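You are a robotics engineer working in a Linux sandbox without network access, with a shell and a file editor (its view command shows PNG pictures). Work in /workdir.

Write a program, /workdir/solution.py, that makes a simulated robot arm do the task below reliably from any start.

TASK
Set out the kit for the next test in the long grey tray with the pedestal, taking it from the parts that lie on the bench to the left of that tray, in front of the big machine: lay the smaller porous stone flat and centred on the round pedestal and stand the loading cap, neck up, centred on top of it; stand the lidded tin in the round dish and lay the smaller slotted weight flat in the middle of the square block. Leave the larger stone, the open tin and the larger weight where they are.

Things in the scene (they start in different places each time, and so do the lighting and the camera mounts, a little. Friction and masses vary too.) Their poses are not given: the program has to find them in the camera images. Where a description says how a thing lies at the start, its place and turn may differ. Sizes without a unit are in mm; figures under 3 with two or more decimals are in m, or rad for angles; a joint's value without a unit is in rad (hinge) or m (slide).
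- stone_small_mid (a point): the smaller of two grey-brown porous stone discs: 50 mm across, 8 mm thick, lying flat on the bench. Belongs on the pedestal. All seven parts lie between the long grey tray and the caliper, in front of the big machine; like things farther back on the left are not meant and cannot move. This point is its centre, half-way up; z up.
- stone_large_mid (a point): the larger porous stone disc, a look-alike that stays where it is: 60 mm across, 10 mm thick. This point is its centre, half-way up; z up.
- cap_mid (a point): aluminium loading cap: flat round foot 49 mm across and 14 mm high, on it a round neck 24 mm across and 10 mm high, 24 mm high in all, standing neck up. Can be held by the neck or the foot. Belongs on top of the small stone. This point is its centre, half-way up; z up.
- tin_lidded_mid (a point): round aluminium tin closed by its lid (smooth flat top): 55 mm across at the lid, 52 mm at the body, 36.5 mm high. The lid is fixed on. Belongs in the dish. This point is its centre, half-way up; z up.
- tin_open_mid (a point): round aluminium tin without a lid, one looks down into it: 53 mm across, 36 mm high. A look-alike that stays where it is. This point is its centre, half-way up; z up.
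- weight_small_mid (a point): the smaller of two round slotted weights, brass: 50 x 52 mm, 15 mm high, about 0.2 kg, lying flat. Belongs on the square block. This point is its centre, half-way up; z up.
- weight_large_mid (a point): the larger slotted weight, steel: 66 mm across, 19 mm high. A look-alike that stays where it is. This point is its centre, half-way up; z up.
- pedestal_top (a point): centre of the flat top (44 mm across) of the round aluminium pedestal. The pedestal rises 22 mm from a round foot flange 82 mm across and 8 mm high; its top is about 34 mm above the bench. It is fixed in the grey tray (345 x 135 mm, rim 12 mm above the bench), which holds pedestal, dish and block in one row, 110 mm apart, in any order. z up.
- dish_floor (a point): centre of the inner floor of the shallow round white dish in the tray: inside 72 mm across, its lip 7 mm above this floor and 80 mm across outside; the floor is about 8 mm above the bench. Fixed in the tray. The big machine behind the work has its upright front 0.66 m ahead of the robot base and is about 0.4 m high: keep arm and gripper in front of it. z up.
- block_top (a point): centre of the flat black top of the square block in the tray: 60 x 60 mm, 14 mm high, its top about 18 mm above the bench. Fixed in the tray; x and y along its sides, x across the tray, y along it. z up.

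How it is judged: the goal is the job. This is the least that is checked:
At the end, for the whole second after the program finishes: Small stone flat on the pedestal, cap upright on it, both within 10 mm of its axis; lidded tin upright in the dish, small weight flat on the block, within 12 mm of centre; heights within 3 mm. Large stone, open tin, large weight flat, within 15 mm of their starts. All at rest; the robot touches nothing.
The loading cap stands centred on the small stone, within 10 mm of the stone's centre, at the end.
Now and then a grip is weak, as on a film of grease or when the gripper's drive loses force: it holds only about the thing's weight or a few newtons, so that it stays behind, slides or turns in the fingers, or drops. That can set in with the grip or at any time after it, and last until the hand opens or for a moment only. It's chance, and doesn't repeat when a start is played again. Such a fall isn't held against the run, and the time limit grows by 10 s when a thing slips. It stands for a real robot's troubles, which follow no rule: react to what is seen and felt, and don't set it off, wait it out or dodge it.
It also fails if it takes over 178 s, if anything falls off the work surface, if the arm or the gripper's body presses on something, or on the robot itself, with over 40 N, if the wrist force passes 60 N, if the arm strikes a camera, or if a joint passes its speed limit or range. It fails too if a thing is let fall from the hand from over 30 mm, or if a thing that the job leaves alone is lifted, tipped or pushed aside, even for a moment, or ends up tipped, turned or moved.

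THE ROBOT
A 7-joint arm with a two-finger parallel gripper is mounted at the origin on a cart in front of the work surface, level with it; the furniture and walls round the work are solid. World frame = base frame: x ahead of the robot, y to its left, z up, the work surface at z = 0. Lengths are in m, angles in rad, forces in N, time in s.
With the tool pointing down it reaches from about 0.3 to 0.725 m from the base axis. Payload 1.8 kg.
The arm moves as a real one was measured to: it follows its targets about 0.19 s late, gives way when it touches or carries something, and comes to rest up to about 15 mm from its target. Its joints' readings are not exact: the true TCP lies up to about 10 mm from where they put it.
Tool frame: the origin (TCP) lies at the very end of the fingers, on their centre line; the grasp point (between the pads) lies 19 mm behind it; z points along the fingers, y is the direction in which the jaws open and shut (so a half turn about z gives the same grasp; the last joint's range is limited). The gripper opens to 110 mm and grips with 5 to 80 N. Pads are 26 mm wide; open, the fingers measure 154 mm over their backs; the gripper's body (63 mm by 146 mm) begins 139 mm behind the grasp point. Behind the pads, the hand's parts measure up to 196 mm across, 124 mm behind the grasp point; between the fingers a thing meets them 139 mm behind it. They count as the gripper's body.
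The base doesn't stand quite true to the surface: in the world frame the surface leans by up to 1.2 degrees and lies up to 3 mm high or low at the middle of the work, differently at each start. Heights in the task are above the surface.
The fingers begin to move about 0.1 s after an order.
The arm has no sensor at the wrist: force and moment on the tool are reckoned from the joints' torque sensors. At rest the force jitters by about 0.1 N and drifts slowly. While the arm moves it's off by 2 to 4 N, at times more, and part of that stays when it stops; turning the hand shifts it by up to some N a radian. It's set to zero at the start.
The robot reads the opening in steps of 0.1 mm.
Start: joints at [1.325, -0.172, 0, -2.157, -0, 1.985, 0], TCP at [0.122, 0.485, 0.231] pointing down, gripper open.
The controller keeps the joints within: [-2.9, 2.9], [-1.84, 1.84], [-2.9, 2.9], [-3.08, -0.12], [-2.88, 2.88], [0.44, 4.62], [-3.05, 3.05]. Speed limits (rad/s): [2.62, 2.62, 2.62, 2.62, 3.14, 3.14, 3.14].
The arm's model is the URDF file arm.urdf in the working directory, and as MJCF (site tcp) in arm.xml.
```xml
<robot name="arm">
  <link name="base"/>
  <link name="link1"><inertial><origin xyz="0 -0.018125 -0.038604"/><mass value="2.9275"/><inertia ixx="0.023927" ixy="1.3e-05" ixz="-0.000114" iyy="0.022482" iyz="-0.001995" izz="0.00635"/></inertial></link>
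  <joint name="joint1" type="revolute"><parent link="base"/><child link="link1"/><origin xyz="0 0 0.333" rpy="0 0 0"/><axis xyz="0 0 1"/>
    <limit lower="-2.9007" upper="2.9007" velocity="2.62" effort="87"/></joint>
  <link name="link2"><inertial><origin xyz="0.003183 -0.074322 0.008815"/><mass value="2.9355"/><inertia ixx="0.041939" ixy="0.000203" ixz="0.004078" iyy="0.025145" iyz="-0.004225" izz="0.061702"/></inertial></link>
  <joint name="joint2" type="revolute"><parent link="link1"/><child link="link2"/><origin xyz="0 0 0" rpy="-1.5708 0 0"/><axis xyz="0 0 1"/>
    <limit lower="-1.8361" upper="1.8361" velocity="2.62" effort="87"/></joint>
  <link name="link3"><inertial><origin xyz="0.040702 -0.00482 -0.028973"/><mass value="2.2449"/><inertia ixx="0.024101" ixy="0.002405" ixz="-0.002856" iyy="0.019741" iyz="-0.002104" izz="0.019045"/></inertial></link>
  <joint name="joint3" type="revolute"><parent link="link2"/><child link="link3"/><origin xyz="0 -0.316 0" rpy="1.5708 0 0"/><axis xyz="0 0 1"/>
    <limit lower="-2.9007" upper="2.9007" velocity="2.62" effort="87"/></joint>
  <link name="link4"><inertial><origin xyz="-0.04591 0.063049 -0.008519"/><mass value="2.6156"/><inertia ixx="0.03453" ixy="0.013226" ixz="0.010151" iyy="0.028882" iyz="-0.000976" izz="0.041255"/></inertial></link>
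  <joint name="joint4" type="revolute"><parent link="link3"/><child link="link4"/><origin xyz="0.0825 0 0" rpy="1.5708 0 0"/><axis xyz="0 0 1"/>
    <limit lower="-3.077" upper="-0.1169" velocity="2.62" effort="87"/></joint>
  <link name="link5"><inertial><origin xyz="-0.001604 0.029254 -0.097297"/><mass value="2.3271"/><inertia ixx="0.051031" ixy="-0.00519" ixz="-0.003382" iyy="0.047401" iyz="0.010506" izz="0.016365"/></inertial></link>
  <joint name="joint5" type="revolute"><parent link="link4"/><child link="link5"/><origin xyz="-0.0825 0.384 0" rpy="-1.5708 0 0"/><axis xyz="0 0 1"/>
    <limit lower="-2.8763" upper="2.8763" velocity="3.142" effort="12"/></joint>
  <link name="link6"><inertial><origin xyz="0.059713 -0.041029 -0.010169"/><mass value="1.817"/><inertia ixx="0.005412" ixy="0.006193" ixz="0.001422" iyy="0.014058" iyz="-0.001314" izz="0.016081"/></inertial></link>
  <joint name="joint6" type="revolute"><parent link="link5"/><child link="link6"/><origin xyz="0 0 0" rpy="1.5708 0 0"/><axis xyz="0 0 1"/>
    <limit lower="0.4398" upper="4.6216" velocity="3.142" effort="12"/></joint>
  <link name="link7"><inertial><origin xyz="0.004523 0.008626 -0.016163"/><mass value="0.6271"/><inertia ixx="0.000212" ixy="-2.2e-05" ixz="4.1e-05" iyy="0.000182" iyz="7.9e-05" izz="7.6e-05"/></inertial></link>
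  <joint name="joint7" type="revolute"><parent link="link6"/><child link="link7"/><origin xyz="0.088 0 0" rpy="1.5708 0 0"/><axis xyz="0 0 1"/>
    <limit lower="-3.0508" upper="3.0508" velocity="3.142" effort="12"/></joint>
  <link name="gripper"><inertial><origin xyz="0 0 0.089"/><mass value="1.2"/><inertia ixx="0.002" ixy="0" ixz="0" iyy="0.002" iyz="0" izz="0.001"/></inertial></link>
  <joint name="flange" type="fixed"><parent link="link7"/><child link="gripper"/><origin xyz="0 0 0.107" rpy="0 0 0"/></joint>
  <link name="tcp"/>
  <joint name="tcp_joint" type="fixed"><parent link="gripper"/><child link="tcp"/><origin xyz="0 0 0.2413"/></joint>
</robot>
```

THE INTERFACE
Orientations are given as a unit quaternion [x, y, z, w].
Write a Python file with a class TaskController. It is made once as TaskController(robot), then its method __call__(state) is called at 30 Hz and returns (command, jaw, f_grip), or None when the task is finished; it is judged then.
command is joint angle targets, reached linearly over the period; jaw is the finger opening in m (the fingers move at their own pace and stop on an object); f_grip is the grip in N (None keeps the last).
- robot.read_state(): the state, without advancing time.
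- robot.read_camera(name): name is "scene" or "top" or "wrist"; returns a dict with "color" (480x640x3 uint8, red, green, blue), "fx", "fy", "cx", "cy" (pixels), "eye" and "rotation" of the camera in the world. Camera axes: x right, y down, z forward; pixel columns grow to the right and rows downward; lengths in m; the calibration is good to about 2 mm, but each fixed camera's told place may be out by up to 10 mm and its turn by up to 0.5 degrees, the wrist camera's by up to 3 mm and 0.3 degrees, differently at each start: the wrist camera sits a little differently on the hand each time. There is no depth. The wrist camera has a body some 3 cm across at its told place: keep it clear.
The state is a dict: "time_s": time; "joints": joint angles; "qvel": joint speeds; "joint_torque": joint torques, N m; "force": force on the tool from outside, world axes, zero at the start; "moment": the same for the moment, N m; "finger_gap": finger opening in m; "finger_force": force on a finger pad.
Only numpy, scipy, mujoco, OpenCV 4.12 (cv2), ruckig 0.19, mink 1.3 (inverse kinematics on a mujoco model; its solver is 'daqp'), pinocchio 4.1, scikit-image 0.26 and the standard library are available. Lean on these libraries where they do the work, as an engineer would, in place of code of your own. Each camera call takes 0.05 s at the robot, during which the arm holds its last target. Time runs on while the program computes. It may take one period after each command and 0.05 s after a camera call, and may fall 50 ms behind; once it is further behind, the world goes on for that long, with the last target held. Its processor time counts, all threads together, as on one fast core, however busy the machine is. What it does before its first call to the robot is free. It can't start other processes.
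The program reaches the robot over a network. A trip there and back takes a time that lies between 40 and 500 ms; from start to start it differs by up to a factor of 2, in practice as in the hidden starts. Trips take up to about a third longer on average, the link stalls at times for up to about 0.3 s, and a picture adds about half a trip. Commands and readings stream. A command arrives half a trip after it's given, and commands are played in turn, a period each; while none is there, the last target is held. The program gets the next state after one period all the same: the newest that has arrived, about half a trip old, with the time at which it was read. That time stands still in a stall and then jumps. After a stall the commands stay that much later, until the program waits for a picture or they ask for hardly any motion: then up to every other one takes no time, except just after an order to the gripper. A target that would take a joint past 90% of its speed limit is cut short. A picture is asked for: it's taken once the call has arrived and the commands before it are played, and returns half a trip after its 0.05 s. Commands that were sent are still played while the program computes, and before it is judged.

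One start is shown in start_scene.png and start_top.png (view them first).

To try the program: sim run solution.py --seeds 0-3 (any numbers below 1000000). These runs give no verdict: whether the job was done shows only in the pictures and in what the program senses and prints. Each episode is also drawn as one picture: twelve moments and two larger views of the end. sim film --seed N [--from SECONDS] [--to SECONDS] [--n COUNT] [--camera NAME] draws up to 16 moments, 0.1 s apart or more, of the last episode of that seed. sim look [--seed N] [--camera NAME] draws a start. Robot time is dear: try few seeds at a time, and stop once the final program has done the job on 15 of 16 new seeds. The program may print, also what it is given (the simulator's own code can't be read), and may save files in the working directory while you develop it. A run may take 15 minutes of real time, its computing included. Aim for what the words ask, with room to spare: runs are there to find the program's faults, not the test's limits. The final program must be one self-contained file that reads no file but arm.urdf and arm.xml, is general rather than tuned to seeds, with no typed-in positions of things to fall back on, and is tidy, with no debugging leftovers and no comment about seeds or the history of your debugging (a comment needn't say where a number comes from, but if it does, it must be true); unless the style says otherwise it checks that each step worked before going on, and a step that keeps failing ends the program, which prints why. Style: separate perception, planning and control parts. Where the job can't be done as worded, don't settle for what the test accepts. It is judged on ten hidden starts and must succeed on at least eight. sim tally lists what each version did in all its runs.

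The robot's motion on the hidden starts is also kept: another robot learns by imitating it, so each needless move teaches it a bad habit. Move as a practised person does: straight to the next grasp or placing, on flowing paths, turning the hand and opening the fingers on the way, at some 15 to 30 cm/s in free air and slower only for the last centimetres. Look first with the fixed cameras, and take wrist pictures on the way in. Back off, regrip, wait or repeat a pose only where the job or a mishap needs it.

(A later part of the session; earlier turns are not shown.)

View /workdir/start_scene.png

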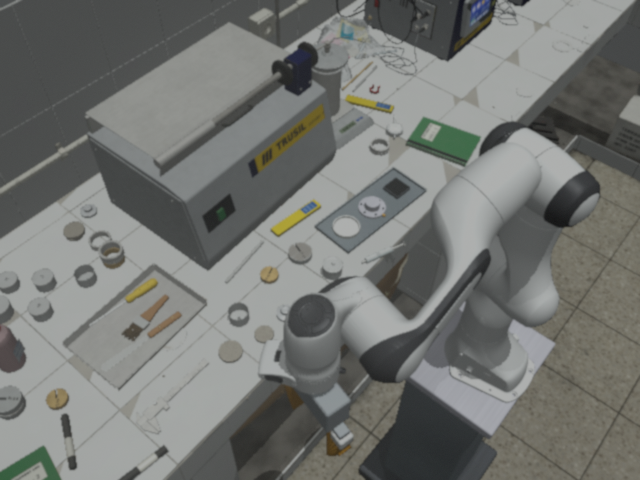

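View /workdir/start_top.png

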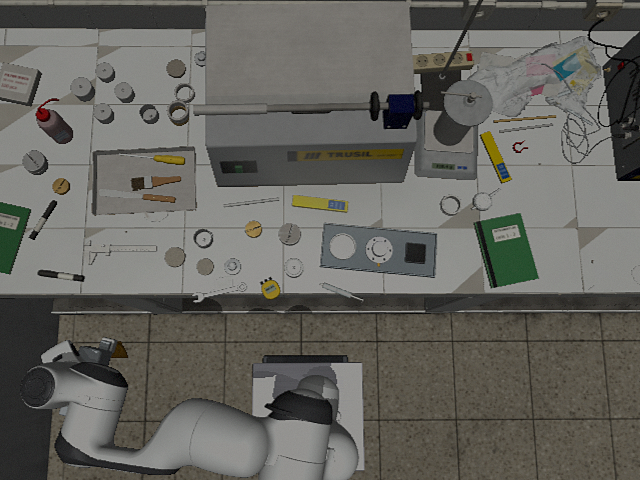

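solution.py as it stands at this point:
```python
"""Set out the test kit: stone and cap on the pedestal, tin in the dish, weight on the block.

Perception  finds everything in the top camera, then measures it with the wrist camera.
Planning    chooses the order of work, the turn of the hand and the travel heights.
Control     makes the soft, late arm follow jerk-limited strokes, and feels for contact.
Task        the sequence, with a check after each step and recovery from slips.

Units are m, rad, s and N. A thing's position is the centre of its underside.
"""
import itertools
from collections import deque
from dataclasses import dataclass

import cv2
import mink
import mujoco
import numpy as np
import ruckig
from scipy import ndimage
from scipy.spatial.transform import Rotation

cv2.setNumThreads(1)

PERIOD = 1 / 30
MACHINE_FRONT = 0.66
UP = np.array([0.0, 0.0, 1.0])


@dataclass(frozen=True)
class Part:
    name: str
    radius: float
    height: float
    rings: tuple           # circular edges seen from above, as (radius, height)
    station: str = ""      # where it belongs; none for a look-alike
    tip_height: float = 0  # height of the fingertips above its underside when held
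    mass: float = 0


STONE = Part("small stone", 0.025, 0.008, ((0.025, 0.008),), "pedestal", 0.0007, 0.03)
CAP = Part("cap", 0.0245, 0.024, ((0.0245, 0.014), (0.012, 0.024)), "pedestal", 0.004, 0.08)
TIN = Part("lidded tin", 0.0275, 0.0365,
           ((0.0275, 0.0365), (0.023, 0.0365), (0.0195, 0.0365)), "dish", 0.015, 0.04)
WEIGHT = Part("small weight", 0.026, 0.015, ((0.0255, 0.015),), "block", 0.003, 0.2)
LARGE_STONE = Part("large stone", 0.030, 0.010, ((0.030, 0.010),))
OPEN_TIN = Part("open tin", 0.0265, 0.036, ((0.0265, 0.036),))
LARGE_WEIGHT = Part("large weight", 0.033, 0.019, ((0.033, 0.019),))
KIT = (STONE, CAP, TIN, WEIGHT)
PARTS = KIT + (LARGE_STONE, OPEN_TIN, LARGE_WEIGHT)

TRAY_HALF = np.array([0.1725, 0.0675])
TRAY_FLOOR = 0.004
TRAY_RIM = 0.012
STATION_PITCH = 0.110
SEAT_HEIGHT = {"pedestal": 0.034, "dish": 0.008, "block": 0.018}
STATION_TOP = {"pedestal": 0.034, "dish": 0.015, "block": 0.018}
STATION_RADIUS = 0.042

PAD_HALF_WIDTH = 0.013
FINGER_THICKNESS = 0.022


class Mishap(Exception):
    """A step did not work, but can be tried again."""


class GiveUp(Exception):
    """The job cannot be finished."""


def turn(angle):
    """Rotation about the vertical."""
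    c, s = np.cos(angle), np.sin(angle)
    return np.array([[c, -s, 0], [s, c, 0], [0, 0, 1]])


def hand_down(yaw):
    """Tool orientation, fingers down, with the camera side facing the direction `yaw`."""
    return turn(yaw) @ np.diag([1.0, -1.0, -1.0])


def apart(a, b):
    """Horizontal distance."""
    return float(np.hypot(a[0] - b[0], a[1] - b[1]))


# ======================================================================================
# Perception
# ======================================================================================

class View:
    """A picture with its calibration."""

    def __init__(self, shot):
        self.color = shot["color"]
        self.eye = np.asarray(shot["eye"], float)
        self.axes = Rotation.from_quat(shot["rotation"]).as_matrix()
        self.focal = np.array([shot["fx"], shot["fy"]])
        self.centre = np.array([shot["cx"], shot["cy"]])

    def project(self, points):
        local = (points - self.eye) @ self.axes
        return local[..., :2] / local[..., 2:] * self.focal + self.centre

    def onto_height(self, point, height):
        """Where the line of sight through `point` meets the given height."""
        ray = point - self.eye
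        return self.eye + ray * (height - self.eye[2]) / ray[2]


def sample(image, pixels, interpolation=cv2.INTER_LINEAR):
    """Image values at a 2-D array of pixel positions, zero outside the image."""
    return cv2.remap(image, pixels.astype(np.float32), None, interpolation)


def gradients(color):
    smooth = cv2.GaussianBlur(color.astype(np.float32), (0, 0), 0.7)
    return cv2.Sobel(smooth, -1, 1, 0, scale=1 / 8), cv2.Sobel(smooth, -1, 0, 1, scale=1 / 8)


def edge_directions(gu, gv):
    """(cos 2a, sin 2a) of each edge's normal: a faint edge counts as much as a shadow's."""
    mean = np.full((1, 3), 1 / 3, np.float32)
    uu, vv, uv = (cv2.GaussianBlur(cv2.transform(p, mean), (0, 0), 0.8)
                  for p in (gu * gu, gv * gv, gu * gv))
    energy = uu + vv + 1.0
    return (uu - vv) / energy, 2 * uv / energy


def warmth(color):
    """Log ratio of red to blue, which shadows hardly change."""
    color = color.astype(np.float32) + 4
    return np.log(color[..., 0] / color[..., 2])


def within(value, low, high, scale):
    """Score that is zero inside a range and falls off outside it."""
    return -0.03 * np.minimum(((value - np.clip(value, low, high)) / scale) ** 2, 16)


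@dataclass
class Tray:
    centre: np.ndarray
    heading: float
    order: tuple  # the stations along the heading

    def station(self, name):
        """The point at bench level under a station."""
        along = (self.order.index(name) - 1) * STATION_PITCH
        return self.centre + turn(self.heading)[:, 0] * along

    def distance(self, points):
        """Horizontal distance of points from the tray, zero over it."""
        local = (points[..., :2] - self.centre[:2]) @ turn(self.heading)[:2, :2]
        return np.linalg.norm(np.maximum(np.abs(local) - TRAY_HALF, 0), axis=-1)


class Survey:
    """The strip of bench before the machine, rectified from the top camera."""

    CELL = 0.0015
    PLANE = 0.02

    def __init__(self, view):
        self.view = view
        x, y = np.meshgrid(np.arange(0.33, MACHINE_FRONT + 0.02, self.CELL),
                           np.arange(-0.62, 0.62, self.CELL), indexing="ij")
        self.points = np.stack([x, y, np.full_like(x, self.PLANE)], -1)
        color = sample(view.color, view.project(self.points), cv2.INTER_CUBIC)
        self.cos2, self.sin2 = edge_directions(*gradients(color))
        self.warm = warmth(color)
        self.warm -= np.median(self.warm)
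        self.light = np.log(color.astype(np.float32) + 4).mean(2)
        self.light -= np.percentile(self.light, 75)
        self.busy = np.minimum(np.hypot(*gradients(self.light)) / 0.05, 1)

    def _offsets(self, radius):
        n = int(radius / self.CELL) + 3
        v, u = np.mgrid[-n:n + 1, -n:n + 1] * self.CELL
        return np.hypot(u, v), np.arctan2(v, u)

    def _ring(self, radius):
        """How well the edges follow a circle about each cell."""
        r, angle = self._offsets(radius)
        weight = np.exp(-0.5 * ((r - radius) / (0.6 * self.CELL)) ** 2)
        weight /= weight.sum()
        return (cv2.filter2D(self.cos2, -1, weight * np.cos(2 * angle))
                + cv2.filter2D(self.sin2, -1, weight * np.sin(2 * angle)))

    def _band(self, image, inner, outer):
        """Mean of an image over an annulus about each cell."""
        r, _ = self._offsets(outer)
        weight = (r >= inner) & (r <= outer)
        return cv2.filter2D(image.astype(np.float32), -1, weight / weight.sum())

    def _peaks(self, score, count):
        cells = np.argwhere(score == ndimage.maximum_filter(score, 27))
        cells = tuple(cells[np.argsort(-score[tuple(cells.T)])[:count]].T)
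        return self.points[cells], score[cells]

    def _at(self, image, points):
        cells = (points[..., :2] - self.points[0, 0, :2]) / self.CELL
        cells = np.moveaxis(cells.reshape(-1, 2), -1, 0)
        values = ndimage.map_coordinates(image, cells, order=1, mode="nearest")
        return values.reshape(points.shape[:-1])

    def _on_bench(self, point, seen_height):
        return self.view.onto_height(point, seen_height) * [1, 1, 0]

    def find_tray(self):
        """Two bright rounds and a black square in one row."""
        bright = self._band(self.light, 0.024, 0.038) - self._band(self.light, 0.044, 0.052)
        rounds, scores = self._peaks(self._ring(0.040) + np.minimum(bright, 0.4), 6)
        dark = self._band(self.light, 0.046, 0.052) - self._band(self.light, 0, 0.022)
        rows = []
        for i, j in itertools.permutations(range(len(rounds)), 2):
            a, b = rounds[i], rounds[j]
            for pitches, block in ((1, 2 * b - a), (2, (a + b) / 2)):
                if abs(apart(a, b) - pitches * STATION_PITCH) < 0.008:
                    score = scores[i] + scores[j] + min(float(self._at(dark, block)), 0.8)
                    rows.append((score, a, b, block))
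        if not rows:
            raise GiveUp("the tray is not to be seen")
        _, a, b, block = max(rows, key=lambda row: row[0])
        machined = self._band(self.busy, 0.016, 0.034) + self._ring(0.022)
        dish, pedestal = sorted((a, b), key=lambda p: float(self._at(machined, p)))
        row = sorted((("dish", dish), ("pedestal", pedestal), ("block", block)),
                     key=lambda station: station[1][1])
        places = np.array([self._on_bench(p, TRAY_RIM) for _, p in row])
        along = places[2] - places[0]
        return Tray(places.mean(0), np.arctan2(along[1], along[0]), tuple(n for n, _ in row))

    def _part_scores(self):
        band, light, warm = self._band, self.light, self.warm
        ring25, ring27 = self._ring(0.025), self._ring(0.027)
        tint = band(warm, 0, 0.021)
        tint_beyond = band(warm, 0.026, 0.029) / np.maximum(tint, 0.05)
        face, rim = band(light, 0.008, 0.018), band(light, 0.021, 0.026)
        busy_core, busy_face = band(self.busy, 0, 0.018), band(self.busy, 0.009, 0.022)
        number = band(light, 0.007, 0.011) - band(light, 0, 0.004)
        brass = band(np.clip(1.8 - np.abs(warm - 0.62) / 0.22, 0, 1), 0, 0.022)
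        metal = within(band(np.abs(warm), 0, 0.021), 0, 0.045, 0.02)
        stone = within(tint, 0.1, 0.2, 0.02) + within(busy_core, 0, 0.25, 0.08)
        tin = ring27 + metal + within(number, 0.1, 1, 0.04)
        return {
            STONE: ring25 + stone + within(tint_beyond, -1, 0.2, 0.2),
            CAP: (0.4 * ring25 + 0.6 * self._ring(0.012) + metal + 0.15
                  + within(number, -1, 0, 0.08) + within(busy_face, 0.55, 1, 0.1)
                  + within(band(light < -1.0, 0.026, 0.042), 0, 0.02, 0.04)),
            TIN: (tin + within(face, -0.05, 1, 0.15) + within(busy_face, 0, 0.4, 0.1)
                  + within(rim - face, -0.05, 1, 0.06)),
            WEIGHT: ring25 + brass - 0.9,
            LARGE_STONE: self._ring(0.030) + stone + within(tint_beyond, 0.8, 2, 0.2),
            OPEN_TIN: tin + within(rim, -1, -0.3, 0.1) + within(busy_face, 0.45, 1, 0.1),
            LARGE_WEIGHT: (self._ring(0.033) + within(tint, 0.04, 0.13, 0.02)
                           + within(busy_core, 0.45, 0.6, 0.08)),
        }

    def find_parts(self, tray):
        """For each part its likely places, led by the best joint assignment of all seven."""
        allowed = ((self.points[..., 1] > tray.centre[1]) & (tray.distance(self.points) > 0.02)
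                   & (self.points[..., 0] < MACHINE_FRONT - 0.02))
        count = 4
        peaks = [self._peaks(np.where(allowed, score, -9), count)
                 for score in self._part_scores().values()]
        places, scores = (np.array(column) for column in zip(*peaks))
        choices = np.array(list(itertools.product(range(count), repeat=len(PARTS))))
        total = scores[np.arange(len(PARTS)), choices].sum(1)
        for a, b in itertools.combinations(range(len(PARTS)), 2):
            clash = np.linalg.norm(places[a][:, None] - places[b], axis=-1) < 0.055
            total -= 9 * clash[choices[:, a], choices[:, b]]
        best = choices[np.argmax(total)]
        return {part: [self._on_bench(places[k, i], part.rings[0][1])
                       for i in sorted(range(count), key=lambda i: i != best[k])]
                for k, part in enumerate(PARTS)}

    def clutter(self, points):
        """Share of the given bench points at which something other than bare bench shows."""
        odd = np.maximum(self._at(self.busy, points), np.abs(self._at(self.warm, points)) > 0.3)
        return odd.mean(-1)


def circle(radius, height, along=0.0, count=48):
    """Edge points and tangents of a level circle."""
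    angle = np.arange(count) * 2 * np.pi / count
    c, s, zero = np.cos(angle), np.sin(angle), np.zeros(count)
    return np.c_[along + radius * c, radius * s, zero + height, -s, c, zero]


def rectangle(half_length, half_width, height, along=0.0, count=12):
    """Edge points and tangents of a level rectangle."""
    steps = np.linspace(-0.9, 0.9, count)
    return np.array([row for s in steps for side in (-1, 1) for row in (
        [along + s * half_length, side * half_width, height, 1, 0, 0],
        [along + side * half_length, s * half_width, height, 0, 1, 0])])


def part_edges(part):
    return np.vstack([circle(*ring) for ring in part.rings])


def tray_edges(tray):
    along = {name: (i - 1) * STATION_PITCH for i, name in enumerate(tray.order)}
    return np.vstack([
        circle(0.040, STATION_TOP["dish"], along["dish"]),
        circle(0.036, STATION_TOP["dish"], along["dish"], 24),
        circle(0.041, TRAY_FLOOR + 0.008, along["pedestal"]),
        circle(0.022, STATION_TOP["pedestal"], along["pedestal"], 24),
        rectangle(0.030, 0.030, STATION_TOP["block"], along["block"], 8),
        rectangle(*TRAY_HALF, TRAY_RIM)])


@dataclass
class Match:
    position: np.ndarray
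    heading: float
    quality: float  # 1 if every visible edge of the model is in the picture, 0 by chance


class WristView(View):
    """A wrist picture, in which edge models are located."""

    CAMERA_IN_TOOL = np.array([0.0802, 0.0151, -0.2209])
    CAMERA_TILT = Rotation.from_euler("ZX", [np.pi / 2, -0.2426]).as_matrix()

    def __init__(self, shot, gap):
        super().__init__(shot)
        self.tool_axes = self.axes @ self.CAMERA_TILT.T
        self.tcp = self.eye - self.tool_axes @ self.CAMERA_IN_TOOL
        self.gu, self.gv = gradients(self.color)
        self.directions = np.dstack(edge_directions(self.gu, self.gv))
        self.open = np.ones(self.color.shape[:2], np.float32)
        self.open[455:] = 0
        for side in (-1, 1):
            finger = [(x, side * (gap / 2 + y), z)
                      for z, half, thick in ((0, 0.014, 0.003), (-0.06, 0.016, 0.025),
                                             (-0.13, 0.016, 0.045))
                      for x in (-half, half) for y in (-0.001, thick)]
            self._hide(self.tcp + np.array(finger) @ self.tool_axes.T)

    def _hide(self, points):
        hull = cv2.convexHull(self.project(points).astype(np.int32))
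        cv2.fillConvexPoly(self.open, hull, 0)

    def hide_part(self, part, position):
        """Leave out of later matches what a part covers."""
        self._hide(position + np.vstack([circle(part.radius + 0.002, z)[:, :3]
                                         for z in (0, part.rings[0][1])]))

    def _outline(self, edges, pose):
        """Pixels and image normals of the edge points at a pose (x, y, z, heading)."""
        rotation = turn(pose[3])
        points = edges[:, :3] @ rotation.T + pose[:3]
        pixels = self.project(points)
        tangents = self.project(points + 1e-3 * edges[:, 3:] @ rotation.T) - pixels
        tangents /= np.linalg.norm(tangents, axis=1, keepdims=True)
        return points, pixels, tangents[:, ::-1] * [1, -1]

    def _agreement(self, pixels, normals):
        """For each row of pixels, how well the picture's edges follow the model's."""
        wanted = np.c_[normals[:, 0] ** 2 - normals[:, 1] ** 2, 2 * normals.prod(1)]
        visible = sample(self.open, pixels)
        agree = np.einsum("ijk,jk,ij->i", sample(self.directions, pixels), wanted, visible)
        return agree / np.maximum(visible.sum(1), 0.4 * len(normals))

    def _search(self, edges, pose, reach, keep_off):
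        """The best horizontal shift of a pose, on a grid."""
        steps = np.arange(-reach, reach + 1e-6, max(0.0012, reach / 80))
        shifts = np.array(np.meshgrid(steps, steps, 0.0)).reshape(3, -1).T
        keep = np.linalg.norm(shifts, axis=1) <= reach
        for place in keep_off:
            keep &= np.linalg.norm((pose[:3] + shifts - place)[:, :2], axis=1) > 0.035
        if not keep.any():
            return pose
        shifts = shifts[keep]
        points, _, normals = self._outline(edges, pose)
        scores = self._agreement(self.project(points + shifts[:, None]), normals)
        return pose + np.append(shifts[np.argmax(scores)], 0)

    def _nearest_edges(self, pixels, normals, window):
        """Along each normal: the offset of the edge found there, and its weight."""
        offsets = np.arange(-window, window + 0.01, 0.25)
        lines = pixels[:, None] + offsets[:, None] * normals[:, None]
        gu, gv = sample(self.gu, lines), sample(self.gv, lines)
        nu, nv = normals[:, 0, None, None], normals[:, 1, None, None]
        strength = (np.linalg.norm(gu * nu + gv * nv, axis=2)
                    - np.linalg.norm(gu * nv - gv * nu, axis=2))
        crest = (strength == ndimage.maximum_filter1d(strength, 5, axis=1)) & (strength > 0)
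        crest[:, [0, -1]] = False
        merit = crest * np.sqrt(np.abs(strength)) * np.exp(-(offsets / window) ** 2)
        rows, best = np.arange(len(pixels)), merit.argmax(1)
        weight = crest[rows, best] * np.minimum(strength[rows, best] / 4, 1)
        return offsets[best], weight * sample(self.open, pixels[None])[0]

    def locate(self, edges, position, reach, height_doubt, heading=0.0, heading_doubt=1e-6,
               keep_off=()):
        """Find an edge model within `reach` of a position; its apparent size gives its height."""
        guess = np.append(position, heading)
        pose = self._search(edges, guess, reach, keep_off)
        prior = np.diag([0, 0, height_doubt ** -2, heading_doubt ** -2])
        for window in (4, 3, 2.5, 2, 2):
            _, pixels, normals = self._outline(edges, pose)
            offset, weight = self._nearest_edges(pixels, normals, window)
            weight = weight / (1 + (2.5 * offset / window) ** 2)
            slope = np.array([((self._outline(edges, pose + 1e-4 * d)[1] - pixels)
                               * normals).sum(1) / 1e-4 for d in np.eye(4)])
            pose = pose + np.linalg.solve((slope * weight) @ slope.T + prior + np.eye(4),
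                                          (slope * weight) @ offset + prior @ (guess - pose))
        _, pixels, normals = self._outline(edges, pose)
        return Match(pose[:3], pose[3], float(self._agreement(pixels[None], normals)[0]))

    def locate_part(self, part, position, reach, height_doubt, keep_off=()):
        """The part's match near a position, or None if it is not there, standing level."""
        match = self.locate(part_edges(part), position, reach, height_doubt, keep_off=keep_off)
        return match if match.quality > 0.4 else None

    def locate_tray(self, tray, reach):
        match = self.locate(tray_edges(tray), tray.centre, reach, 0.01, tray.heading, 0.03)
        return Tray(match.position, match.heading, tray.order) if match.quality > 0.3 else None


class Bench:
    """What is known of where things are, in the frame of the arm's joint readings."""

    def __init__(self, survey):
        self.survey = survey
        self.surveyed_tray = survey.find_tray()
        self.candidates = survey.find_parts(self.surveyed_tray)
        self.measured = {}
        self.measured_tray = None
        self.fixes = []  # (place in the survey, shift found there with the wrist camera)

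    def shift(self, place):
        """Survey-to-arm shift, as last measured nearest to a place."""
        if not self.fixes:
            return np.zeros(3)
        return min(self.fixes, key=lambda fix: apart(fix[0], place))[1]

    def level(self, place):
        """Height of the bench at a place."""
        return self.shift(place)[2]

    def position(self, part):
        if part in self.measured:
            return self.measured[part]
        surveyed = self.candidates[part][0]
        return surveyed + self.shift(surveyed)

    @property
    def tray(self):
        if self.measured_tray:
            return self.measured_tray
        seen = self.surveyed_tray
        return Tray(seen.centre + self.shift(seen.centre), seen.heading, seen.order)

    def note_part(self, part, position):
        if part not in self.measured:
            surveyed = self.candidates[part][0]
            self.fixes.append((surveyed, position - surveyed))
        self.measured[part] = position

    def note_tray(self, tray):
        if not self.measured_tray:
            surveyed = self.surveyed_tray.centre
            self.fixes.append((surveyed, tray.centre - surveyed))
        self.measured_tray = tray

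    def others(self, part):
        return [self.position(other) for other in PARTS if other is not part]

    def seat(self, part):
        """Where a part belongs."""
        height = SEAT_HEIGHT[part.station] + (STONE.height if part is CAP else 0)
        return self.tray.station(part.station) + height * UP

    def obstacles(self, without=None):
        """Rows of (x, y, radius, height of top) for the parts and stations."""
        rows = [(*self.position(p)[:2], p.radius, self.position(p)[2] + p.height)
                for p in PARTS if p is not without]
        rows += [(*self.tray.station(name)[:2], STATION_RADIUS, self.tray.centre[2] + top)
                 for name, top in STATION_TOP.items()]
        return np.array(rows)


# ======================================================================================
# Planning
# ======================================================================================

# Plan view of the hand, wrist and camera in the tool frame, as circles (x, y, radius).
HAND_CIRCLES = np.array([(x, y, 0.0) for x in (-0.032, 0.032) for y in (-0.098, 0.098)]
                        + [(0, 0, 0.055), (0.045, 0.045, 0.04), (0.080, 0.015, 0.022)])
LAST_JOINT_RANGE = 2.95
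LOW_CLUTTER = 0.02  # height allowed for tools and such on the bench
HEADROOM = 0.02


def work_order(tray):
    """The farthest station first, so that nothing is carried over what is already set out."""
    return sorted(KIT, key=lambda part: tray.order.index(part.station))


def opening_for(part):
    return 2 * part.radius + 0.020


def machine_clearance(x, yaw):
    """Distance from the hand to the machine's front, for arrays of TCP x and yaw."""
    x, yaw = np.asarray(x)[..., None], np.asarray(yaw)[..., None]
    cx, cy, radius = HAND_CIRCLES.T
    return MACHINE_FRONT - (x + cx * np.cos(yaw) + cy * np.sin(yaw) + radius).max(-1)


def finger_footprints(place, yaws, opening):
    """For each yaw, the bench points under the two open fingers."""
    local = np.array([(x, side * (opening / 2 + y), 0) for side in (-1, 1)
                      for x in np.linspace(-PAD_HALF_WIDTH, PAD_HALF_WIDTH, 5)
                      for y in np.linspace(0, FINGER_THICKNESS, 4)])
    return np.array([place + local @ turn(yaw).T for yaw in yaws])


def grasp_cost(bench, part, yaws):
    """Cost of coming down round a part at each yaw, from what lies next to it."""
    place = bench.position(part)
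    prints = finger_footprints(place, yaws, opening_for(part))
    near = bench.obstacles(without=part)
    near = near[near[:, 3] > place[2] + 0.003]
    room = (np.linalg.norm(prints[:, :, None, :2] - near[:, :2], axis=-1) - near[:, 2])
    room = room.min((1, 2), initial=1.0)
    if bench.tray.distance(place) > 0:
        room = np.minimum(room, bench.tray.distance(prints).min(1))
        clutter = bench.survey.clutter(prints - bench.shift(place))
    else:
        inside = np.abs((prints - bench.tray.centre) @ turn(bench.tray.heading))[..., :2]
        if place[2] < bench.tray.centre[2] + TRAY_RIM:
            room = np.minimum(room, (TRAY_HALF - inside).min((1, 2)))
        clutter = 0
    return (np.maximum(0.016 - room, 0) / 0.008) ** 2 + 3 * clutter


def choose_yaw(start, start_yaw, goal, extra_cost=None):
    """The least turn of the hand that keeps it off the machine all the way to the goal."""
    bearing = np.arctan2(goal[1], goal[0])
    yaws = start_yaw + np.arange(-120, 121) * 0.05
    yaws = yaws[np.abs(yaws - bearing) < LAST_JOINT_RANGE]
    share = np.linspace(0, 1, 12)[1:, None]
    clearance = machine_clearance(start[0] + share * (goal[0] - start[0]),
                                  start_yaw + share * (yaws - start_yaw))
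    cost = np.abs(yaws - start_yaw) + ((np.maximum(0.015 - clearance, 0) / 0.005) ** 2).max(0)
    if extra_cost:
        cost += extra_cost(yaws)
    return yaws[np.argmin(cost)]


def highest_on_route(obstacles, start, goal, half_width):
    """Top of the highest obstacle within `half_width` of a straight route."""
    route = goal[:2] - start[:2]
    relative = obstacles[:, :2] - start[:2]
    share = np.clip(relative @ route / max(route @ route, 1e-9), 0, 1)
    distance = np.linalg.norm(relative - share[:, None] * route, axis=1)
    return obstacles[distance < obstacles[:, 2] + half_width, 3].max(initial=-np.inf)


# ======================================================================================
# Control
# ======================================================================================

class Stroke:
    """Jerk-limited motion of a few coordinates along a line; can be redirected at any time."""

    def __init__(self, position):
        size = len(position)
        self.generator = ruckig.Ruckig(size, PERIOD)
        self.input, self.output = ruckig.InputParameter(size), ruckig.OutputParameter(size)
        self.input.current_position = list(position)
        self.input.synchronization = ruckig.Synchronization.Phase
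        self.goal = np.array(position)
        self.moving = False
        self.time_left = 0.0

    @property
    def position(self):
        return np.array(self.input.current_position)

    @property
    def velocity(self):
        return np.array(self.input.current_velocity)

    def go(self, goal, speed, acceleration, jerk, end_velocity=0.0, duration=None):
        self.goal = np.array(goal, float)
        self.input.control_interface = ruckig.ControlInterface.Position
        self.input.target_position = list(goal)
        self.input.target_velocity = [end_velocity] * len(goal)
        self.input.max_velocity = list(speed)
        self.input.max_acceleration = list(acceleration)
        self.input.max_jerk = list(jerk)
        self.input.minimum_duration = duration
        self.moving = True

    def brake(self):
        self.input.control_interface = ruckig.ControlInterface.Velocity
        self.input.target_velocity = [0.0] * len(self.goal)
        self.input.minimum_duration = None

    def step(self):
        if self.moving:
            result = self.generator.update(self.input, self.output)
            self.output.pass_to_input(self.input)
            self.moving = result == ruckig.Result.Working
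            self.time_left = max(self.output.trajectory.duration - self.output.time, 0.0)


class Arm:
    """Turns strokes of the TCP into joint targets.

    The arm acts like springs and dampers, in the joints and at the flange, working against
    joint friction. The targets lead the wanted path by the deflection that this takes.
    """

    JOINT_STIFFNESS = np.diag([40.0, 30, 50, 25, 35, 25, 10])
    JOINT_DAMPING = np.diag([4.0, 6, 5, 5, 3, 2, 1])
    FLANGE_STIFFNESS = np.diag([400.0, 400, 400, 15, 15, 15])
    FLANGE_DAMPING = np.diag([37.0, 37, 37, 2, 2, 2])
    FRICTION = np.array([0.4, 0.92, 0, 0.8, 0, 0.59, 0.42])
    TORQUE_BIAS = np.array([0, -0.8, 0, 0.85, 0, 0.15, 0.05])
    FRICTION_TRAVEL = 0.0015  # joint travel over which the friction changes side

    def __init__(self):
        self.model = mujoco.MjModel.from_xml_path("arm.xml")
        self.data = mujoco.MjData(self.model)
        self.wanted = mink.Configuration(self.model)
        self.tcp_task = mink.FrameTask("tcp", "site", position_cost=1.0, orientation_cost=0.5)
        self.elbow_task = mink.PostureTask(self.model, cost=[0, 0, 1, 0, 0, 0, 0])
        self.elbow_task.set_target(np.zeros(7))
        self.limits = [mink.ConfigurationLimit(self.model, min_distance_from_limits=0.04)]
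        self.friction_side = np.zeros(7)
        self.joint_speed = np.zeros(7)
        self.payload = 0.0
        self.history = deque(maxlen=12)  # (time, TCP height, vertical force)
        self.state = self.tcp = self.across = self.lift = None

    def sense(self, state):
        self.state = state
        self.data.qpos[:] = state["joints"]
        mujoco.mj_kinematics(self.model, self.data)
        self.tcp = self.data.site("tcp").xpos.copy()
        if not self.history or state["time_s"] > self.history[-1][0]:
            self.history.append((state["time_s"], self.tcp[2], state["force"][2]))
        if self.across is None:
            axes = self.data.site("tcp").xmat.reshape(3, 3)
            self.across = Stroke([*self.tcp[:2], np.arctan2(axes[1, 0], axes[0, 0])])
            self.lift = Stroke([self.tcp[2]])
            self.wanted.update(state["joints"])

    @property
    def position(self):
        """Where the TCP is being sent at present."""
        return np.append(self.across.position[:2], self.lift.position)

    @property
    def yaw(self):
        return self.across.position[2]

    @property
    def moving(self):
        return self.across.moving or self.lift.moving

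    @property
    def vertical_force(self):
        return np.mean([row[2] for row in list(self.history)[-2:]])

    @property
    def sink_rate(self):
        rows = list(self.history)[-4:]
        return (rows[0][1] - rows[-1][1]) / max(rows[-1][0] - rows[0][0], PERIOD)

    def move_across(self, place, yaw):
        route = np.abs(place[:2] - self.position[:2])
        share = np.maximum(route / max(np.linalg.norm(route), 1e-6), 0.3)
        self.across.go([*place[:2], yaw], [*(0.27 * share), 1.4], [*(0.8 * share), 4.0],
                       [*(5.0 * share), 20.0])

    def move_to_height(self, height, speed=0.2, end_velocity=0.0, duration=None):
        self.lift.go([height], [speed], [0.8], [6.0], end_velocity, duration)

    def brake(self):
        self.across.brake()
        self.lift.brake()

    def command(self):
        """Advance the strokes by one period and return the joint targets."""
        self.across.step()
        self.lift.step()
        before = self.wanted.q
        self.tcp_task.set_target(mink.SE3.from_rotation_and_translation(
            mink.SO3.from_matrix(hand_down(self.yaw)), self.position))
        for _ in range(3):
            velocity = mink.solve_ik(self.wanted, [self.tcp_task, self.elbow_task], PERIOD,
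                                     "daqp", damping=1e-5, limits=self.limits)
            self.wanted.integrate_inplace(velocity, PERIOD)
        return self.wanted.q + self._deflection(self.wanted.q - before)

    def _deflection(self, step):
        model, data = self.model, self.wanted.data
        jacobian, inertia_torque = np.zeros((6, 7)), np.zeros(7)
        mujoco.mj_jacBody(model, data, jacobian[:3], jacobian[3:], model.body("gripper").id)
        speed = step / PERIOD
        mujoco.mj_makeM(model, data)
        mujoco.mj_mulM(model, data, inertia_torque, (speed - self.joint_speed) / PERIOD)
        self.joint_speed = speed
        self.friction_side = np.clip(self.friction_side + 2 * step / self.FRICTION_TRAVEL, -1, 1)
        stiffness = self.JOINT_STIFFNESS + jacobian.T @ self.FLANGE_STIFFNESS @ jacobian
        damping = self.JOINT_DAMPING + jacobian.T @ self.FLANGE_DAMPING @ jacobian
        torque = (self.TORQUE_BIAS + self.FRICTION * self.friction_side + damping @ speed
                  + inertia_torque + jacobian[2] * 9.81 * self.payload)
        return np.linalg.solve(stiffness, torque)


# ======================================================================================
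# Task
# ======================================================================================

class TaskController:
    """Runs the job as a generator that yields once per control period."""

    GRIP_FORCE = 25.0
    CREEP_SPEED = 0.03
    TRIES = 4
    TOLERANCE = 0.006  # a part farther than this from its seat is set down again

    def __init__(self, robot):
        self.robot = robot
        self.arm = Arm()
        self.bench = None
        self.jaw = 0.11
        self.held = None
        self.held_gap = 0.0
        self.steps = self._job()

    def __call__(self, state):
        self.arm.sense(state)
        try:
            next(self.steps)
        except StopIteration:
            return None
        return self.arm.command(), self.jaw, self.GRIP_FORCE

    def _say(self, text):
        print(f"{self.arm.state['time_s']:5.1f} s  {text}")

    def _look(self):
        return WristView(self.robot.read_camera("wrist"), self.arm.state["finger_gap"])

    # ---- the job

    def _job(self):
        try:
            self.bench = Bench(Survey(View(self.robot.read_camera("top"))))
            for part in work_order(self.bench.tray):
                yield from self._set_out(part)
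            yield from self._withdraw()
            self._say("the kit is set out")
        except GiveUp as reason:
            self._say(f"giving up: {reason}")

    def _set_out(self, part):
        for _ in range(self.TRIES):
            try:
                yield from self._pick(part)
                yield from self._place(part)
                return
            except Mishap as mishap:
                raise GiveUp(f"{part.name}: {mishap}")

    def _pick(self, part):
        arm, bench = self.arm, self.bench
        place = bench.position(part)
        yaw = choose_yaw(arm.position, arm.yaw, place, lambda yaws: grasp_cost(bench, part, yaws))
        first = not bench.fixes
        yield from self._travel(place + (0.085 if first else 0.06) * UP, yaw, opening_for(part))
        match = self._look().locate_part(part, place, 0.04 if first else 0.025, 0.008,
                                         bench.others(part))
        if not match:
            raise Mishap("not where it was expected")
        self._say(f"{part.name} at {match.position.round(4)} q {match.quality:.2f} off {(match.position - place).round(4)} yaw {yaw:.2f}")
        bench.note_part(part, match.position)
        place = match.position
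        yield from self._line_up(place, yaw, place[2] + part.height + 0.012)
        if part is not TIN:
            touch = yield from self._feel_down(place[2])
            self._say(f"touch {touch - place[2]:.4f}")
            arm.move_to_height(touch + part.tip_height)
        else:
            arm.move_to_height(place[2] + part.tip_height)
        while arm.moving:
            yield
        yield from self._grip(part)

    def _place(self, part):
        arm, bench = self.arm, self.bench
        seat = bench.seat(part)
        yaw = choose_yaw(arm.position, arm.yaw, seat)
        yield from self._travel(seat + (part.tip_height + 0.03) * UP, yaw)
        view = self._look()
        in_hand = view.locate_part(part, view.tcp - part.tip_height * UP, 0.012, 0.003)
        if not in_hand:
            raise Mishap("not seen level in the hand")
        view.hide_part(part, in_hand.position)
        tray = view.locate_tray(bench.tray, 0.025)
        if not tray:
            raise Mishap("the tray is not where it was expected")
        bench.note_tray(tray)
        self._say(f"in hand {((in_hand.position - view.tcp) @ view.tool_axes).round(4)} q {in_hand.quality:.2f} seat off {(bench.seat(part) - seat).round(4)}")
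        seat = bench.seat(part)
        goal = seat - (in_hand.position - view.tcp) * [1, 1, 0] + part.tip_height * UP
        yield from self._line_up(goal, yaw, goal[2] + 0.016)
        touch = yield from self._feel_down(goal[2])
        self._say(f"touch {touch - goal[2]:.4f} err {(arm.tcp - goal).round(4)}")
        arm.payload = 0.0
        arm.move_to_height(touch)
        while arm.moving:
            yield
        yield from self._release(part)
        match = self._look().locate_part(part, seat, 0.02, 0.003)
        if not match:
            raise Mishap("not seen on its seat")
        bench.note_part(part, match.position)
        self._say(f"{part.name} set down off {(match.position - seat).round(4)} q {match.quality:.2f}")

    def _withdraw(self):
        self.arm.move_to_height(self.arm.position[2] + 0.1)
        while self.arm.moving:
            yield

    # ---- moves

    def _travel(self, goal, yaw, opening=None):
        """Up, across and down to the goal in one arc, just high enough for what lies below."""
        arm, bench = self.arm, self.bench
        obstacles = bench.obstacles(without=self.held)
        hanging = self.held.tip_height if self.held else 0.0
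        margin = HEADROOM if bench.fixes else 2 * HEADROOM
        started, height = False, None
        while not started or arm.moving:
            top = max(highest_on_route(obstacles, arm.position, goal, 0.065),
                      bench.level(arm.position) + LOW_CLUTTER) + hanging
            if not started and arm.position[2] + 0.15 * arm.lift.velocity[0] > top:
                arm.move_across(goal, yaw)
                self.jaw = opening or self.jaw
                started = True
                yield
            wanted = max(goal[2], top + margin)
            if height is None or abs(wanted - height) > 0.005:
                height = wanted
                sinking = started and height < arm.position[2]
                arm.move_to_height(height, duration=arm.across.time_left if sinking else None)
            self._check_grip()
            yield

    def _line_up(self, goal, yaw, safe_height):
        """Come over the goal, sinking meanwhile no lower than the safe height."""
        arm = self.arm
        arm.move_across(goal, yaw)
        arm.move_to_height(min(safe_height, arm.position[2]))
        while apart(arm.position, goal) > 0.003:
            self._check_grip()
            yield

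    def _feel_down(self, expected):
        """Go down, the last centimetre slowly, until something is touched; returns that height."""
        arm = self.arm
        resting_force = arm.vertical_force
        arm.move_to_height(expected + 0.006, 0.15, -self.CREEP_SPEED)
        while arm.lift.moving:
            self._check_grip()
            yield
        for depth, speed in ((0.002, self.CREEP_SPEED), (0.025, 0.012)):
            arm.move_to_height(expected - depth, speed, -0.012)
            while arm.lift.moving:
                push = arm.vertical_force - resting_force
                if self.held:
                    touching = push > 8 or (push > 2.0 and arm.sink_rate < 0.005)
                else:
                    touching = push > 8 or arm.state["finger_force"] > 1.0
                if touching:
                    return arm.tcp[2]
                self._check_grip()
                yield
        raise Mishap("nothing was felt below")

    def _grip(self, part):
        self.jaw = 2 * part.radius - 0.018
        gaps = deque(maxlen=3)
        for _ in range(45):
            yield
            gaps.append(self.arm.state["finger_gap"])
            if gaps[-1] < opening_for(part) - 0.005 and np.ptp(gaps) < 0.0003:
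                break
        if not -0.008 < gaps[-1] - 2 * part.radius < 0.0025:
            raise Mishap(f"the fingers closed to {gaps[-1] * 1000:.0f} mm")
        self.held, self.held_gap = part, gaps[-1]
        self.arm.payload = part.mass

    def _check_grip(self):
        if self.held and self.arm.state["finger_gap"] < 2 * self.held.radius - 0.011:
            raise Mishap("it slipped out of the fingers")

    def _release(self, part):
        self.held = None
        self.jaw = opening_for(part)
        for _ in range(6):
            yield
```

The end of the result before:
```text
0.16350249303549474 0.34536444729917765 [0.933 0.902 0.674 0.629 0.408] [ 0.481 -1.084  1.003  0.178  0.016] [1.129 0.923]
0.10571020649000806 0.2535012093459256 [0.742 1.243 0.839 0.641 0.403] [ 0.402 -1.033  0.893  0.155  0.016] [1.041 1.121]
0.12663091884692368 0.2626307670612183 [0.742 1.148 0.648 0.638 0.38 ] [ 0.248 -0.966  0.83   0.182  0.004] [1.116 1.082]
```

```bash
cd /workdir; python - <<'E'
s=open('solution.py').read()
def rep(a,b,n=1):
    global s
    assert s.count(a)>=1,a
    s=s.replace(a,b)
def block(start,end,new):
    global s
    a=s.index(start);b=s.index(end,a);s=s[:a]+new+s[b:]
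block('@dataclass(frozen=True)','KIT = ','''@dataclass(frozen=True)
class Part:
    name: str
    radius: float
    height: float
    rings: tuple             # circular edges seen from above, as (radius, height)
    tint: tuple = (0, 0)     # range of its warmth, less that of the bench
    station: str = ""        # where it belongs; none for a look-alike
    tip_height: float = 0.0  # height of the fingertips above its underside when held
    mass: float = 0.0

    @property
    def thin(self):
        """Whether the fingertips must find the bench by touch to get hold of its rim."""
        return self.tip_height < 0.003


METAL = (-0.15, 0.06)
STONE = Part("small stone", 0.025, 0.008, ((0.025, 0.008),), (0.05, 0.35), "pedestal", 0.0005, 0.03)
CAP = Part("cap", 0.0245, 0.024, ((0.0245, 0.008), (0.012, 0.024)), METAL, "pedestal", 0.0015, 0.07)
TIN = Part("lidded tin", 0.0275, 0.0365, ((0.0275, 0.0365), (0.023, 0.0365), (0.0195, 0.0365)),
           METAL, "dish", 0.015, 0.04)
WEIGHT = Part("small weight", 0.0255, 0.015, ((0.0255, 0.015),), (0.35, 1.0), "block", 0.0045, 0.2)
LARGE_STONE = Part("large stone", 0.030, 0.010, ((0.030, 0.010),))
OPEN_TIN = Part("open tin", 0.0265, 0.036, ((0.0265, 0.036),))
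LARGE_WEIGHT = Part("large weight", 0.033, 0.019, ((0.033, 0.019),))
''')
rep('def edge_directions(gu, gv):','def edge_directions(gu, gv, noise):')
rep('energy = uu + vv + 1.0','energy = uu + vv + noise ** 2')
rep('edge_directions(*gradients(color))','edge_directions(*gradients(color), noise=1.0)')
rep('edge_directions(self.gu, self.gv)','edge_directions(self.gu, self.gv, noise=0.5)')
block('@dataclass\nclass Tray','class Survey','''@dataclass
class Tray:
    centre: np.ndarray
    axes: np.ndarray  # columns: along the row, across it, up
    order: tuple      # the stations along the row

    def station(self, name):
        """The point at bench level under a station."""
        return self.centre + self.axes[:, 0] * (self.order.index(name) - 1) * STATION_PITCH

    def outside(self, points):
        """How far points lie outside the rim; negative inside it."""
        local = (points[..., :2] - self.centre[:2]) @ self.axes[:2, :2]
        return (np.abs(local) - TRAY_HALF).max(-1)


''')
rep('Tray(places.mean(0), np.arctan2(along[1], along[0]), tuple(n for n, _ in row))','Tray(places.mean(0), turn(np.arctan2(along[1], along[0])), tuple(n for n, _ in row))')
rep('tray.distance(self.points)','tray.outside(self.points)')
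block('def part_edges','def tray_edges','''def part_edges(part, to_camera):
    """A part's rings, and the arc of its underside that faces the camera."""
    foot = circle(min(part.radius, 0.026), 0.0)
    facing = foot[:, :2] @ to_camera[:2] > 0.6 * part.radius * np.linalg.norm(to_camera[:2])
    return np.vstack([circle(*ring) for ring in part.rings] + [foot[facing]])


''')
rep('    heading: float\n    quality','    axes: np.ndarray\n    quality')
block('    def _outline','    def _agreement','''    def _outline(self, edges, pose):
        """Points, pixels and image normals of an edge model at a pose (position, rotation vector)."""
        rotation = Rotation.from_rotvec(pose[3:]).as_matrix()
        points = edges[:, :3] @ rotation.T + pose[:3]
        pixels = self.project(points)
        tangents = self.project(points + 1e-3 * edges[:, 3:] @ rotation.T) - pixels
        tangents /= np.linalg.norm(tangents, axis=1, keepdims=True)
        return points, pixels, tangents[:, ::-1] * [1, -1]

''')
rep('pose + np.append(shifts[np.argmax(scores)], 0)','pose + np.append(shifts[np.argmax(scores)], np.zeros(3))')
block('    def locate(self','class Bench','''    def locate(self, edges, guess, reach, height_doubt, turn_doubt=1e-6, keep_off=()):
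        """Find an edge model within `reach` of a pose; its apparent size gives its height."""
        pose = self._search(edges, guess, reach, keep_off)
        prior = np.diag([1, 1, height_doubt ** -2] + [turn_doubt ** -2] * 3)
        for window in (4, 3, 2.5, 2, 2):
            _, pixels, normals = self._outline(edges, pose)
            offset, weight = self._nearest_edges(pixels, normals, window)
            weight = weight / (1 + (2.5 * offset / window) ** 2)
            slope = np.array([((self._outline(edges, pose + 1e-4 * d)[1] - pixels)
                               * normals).sum(1) / 1e-4 for d in np.eye(6)])
            pose = pose + np.linalg.solve((slope * weight) @ slope.T + prior,
                                          (slope * weight) @ offset + prior @ (guess - pose))
        _, pixels, normals = self._outline(edges, pose)
        return Match(pose[:3], Rotation.from_rotvec(pose[3:]).as_matrix(),
                     float(self._agreement(pixels[None], normals)[0]))

    def tint(self, part, position):
        """Warmth of a part's top face, less that of the bright bench."""
        coarse = self.color[:260:4, ::4]
        bright = coarse.sum(2) >= np.percentile(coarse.sum(2), 75)
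        face = np.array([circle(share * part.radius, part.rings[0][1])[:, :3]
                         for share in (0.2, 0.4, 0.6)])
        face = sample(self.color, self.project(position + face))
        return float(np.median(warmth(face)) - np.median(warmth(coarse[bright])))

    def locate_part(self, part, position, reach, height_doubt, keep_off=()):
        """The part's match near a position, or None if it is not there, standing level."""
        match = self.locate(part_edges(part, self.eye - position), np.append(position, np.zeros(3)),
                            reach, height_doubt, keep_off=keep_off)
        low, high = part.tint
        found = match.quality > 0.45 and low < self.tint(part, match.position) < high
        return match if found else None

    def locate_tray(self, tray, reach):
        guess = np.append(tray.centre, Rotation.from_matrix(tray.axes).as_rotvec())
        match = self.locate(tray_edges(tray), guess, reach, 0.01, 0.01)
        return Tray(match.position, match.axes, tray.order) if match.quality > 0.3 else None


''')
rep('seen.heading, seen.order','seen.axes, seen.order')
open('solution.py','w').write(s)
E
cat > dev/conf.py <<'E'
import sys,pickle;sys.path.insert(0,'.')
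from solution import *
import re,collections
np.set_printoptions(precision=2,suppress=True,linewidth=220)
Q=collections.defaultdict(list)
for f in sys.argv[1:]:
  log,pics,txt=pickle.load(open(f,'rb'))
  b=Bench(Survey(View(pics[0])));gone=set();byname={p.name:p for p in KIT}
  for n,c in enumerate(pics[1:],1):
    v=WristView(c,c['gap']);part=byname[c['part']]
    nxt=pics[n+1]['i'] if n+1<len(pics) else len(log)
    L=log[c['i']:nxt]
    if '_pick' in c['by']:
        m=v.locate_part(part,b.position(part),.04,.008)
        if not m: print('MISS',f,n);continue
        b.note_part(part,m.position)
        if any(l['finger_force']>1 and l['finger_gap']>.062 for l in L): print('pick',part.name,'%.1f'%(1e3*(min(l['tcp'][2] for l in L)-m.position[2])))
        for o in PARTS:
            if o in gone: continue
            u=v.project(b.position(o)+.01*UP)
            if not(50<u[0]<590 and 50<u[1]<440) or v.open[int(u[1]),int(u[0])]==0: continue
            for k in KIT:
                p=b.position(o);mm=v.locate(part_edges(k,v.eye-p),np.r_[p,0,0,0],.025,.008)
                Q[k.name,o.name+('*' if o is part else '')].append((mm.quality,v.tint(k,mm.position),(mm.position[2]-p[2])*1e3))
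        for k in KIT:
            p=v.tcp*[1,1,0]+m.position*UP;mm=v.locate(part_edges(k,v.eye-p),np.r_[p,0,0,0],.12,.008,keep_off=[b.position(o) for o in PARTS]) if 0 else None
        gone.add(part)
    elif log[c['i']-1]['held']:
        p=v.tcp-part.tip_height*UP;h=v.locate(part_edges(part,v.eye-p),np.r_[p,0,0,0],.012,.0005);v.hide_part(part,h.position)
        Q[part.name,'held'].append((h.quality,v.tint(part,h.position),0))
        old=b.seat(part);t=v.locate_tray(b.tray,.025);b.note_tray(t);seat=b.seat(part)
        print('place',part.name,'%.1f'%(1e3*(min(l['tcp'][2] for l in L)-seat[2]-part.tip_height)),(seat-old)*1e3,np.degrees(t.axes[:2,2]),(h.position-v.tcp)@v.tool_axes*1e3)
    else:
        p=b.seat(part);h=v.locate(part_edges(part,v.eye-p),np.r_[p,0,0,0],.02,.0005);Q[part.name,'set'].append((h.quality,v.tint(part,h.position),0));print('   set',(h.position-p)*1e3)
for k in sorted(Q): a=np.array(Q[k]);print(k,len(a),'q',a[:,0].min().round(2),a[:,0].max().round(2),'tint',a[:,1].min().round(2),a[:,1].max().round(2),'dz',a[:,2].min().round(0),a[:,2].max().round(0))
E
python dev/conf.py data/r_214440520.pkl data/r_214438759.pkl data/r_214435702.pkl
```

```text
pick small weight 8.0
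place small weight 1.3 [ 0.65 -1.09  2.86] [0.61 0.82] [-0.58 -0.41  4.49]
   set [-2.76 -5.23 -0.45]
pick small stone 4.5
place small stone 4.3 [1.93 0.97 1.17] [-0.03 -0.1 ] [1.62 0.39 0.37]
   set [-1.45 -3.33  0.04]
pick cap 1.7
place cap 5.3 [ 0.16 -0.24  0.44] [-0.45 -0.28] [-0.18 -0.33  2.07]
   set [-2.25 -4.25  0.21]
place lidded tin 2.9 [ 3.11  2.01 -0.84] [-0.26  0.32] [ 1.1  -0.27 14.32]
   set [-0.27 -1.96  1.38]
place lidded tin 1.2 [ -7.93 -10.53  -2.06] [0.08 0.22] [ 1.49 -2.78 14.99]
   set [-0.55 -0.68  0.64]
pick small weight 7.5
place small weight -0.3 [ 0.92  2.91 -0.22] [0.14 1.11] [-2.6  -3.71  4.87]
   set [-0.23 -0.66 -0.27]
pick small stone 0.1
place small stone 2.9 [1.71 1.07 1.67] [-0.02  0.72] [-0.58 -3.46  0.76]
   set [-1.44 -2.7  -0.33]
pick cap -3.1
place cap 3.6 [ 0.47 -0.11  0.51] [-0.17  0.48] [ 1.48 -2.22  2.02]
   set [-0.87 -1.8  -0.26]
place lidded tin -1.6 [-6.97 -6.17 -7.71] [0.2  0.52] [ 1.9  -0.63 14.37]
   set [-1.12 -0.13  0.51]
pick small stone 5.7
place small stone -1.9 [0.16 0.49 1.27] [ 0.23 -0.18] [2.46 0.02 0.62]
   set [-3.04 -1.92 -0.4 ]
pick cap 3.6
('cap', 'cap') 4 q 0.73 0.83 tint -0.03 -0.03 dz -11.0 3.0
('cap', 'cap*') 3 q 0.74 0.83 tint -0.03 -0.03 dz -0.0 1.0
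('cap', 'held') 2 q 0.69 0.75 tint -0.03 -0.03 dz 0.0 0.0
('cap', 'large stone') 4 q 0.3 0.34 tint 0.09 0.1 dz -4.0 2.0
('cap', 'large weight') 5 q 0.27 0.36 tint 0.03 0.05 dz -9.0 10.0
('cap', 'lidded tin*') 3 q 0.39 0.63 tint -0.01 -0.01 dz -1.0 2.0
('cap', 'open tin') 8 q 0.39 0.55 tint -0.01 -0.0 dz -10.0 11.0
('cap', 'set') 2 q 0.69 0.85 tint -0.04 -0.03 dz 0.0 0.0
('cap', 'small stone') 1 q 0.61 0.61 tint 0.09 0.09 dz 9.0 9.0
('cap', 'small stone*') 3 q 0.5 0.56 tint 0.08 0.11 dz 4.0 8.0
('cap', 'small weight*') 2 q 0.44 0.46 tint 0.44 0.54 dz 14.0 18.0
('lidded tin', 'cap') 4 q 0.25 0.47 tint -0.03 -0.02 dz -12.0 -6.0
('lidded tin', 'cap*') 3 q 0.28 0.4 tint -0.03 -0.03 dz -9.0 0.0
('lidded tin', 'held') 3 q 0.67 0.83 tint -0.01 0.0 dz 0.0 0.0
('lidded tin', 'large stone') 4 q 0.26 0.35 tint 0.09 0.1 dz -0.0 9.0
('lidded tin', 'large weight') 5 q 0.21 0.3 tint 0.02 0.04 dz -4.0 5.0
('lidded tin', 'lidded tin*') 3 q 0.58 0.86 tint -0.01 -0.01 dz -0.0 0.0
('lidded tin', 'open tin') 8 q 0.31 0.64 tint -0.01 -0.0 dz -3.0 7.0
('lidded tin', 'set') 3 q 0.68 0.82 tint -0.01 0.0 dz 0.0 0.0
('lidded tin', 'small stone') 1 q 0.32 0.32 tint 0.09 0.09 dz -4.0 -4.0
('lidded tin', 'small stone*') 3 q 0.3 0.4 tint 0.08 0.11 dz -3.0 -0.0
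('lidded tin', 'small weight*') 2 q 0.28 0.41 tint 0.43 0.54 dz -7.0 -1.0
('small stone', 'cap') 4 q 0.78 0.91 tint -0.03 -0.02 dz -4.0 2.0
('small stone', 'cap*') 3 q 0.83 0.86 tint -0.03 -0.03 dz -4.0 1.0
('small stone', 'held') 3 q 0.76 0.91 tint 0.08 0.11 dz 0.0 0.0
('small stone', 'large stone') 4 q 0.45 0.54 tint 0.09 0.1 dz -1.0 9.0
('small stone', 'large weight') 5 q 0.37 0.54 tint 0.02 0.04 dz -5.0 -1.0
('small stone', 'lidded tin*') 3 q 0.59 0.87 tint -0.01 -0.01 dz -3.0 0.0
('small stone', 'open tin') 8 q 0.55 0.92 tint -0.01 -0.0 dz -11.0 7.0
('small stone', 'set') 3 q 0.87 0.92 tint 0.08 0.11 dz 0.0 0.0
('small stone', 'small stone') 1 q 0.93 0.93 tint 0.09 0.09 dz 3.0 3.0
('small stone', 'small stone*') 3 q 0.88 0.95 tint 0.08 0.11 dz -0.0 4.0
('small stone', 'small weight*') 2 q 0.81 0.88 tint 0.44 0.54 dz 10.0 14.0
('small weight', 'cap') 4 q 0.77 0.9 tint -0.03 -0.02 dz -15.0 -9.0
('small weight', 'cap*') 3 q 0.73 0.86 tint -0.03 -0.03 dz -18.0 -10.0
('small weight', 'held') 2 q 0.77 0.94 tint 0.49 0.49 dz 0.0 0.0
('small weight', 'large stone') 4 q 0.45 0.51 tint 0.09 0.1 dz -1.0 5.0
('small weight', 'large weight') 5 q 0.36 0.53 tint 0.01 0.05 dz 0.0 7.0
('small weight', 'lidded tin*') 3 q 0.58 0.85 tint -0.01 -0.01 dz -2.0 1.0
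('small weight', 'open tin') 8 q 0.52 0.91 tint -0.01 0.62 dz -10.0 1.0
('small weight', 'set') 2 q 0.87 0.93 tint 0.49 0.49 dz 0.0 0.0
('small weight', 'small stone') 1 q 0.78 0.78 tint 0.09 0.09 dz -8.0 -8.0
('small weight', 'small stone*') 3 q 0.83 0.89 tint 0.08 0.11 dz -9.0 -6.0
('small weight', 'small weight*') 2 q 0.84 0.87 tint 0.44 0.54 dz -0.0 -0.0
```

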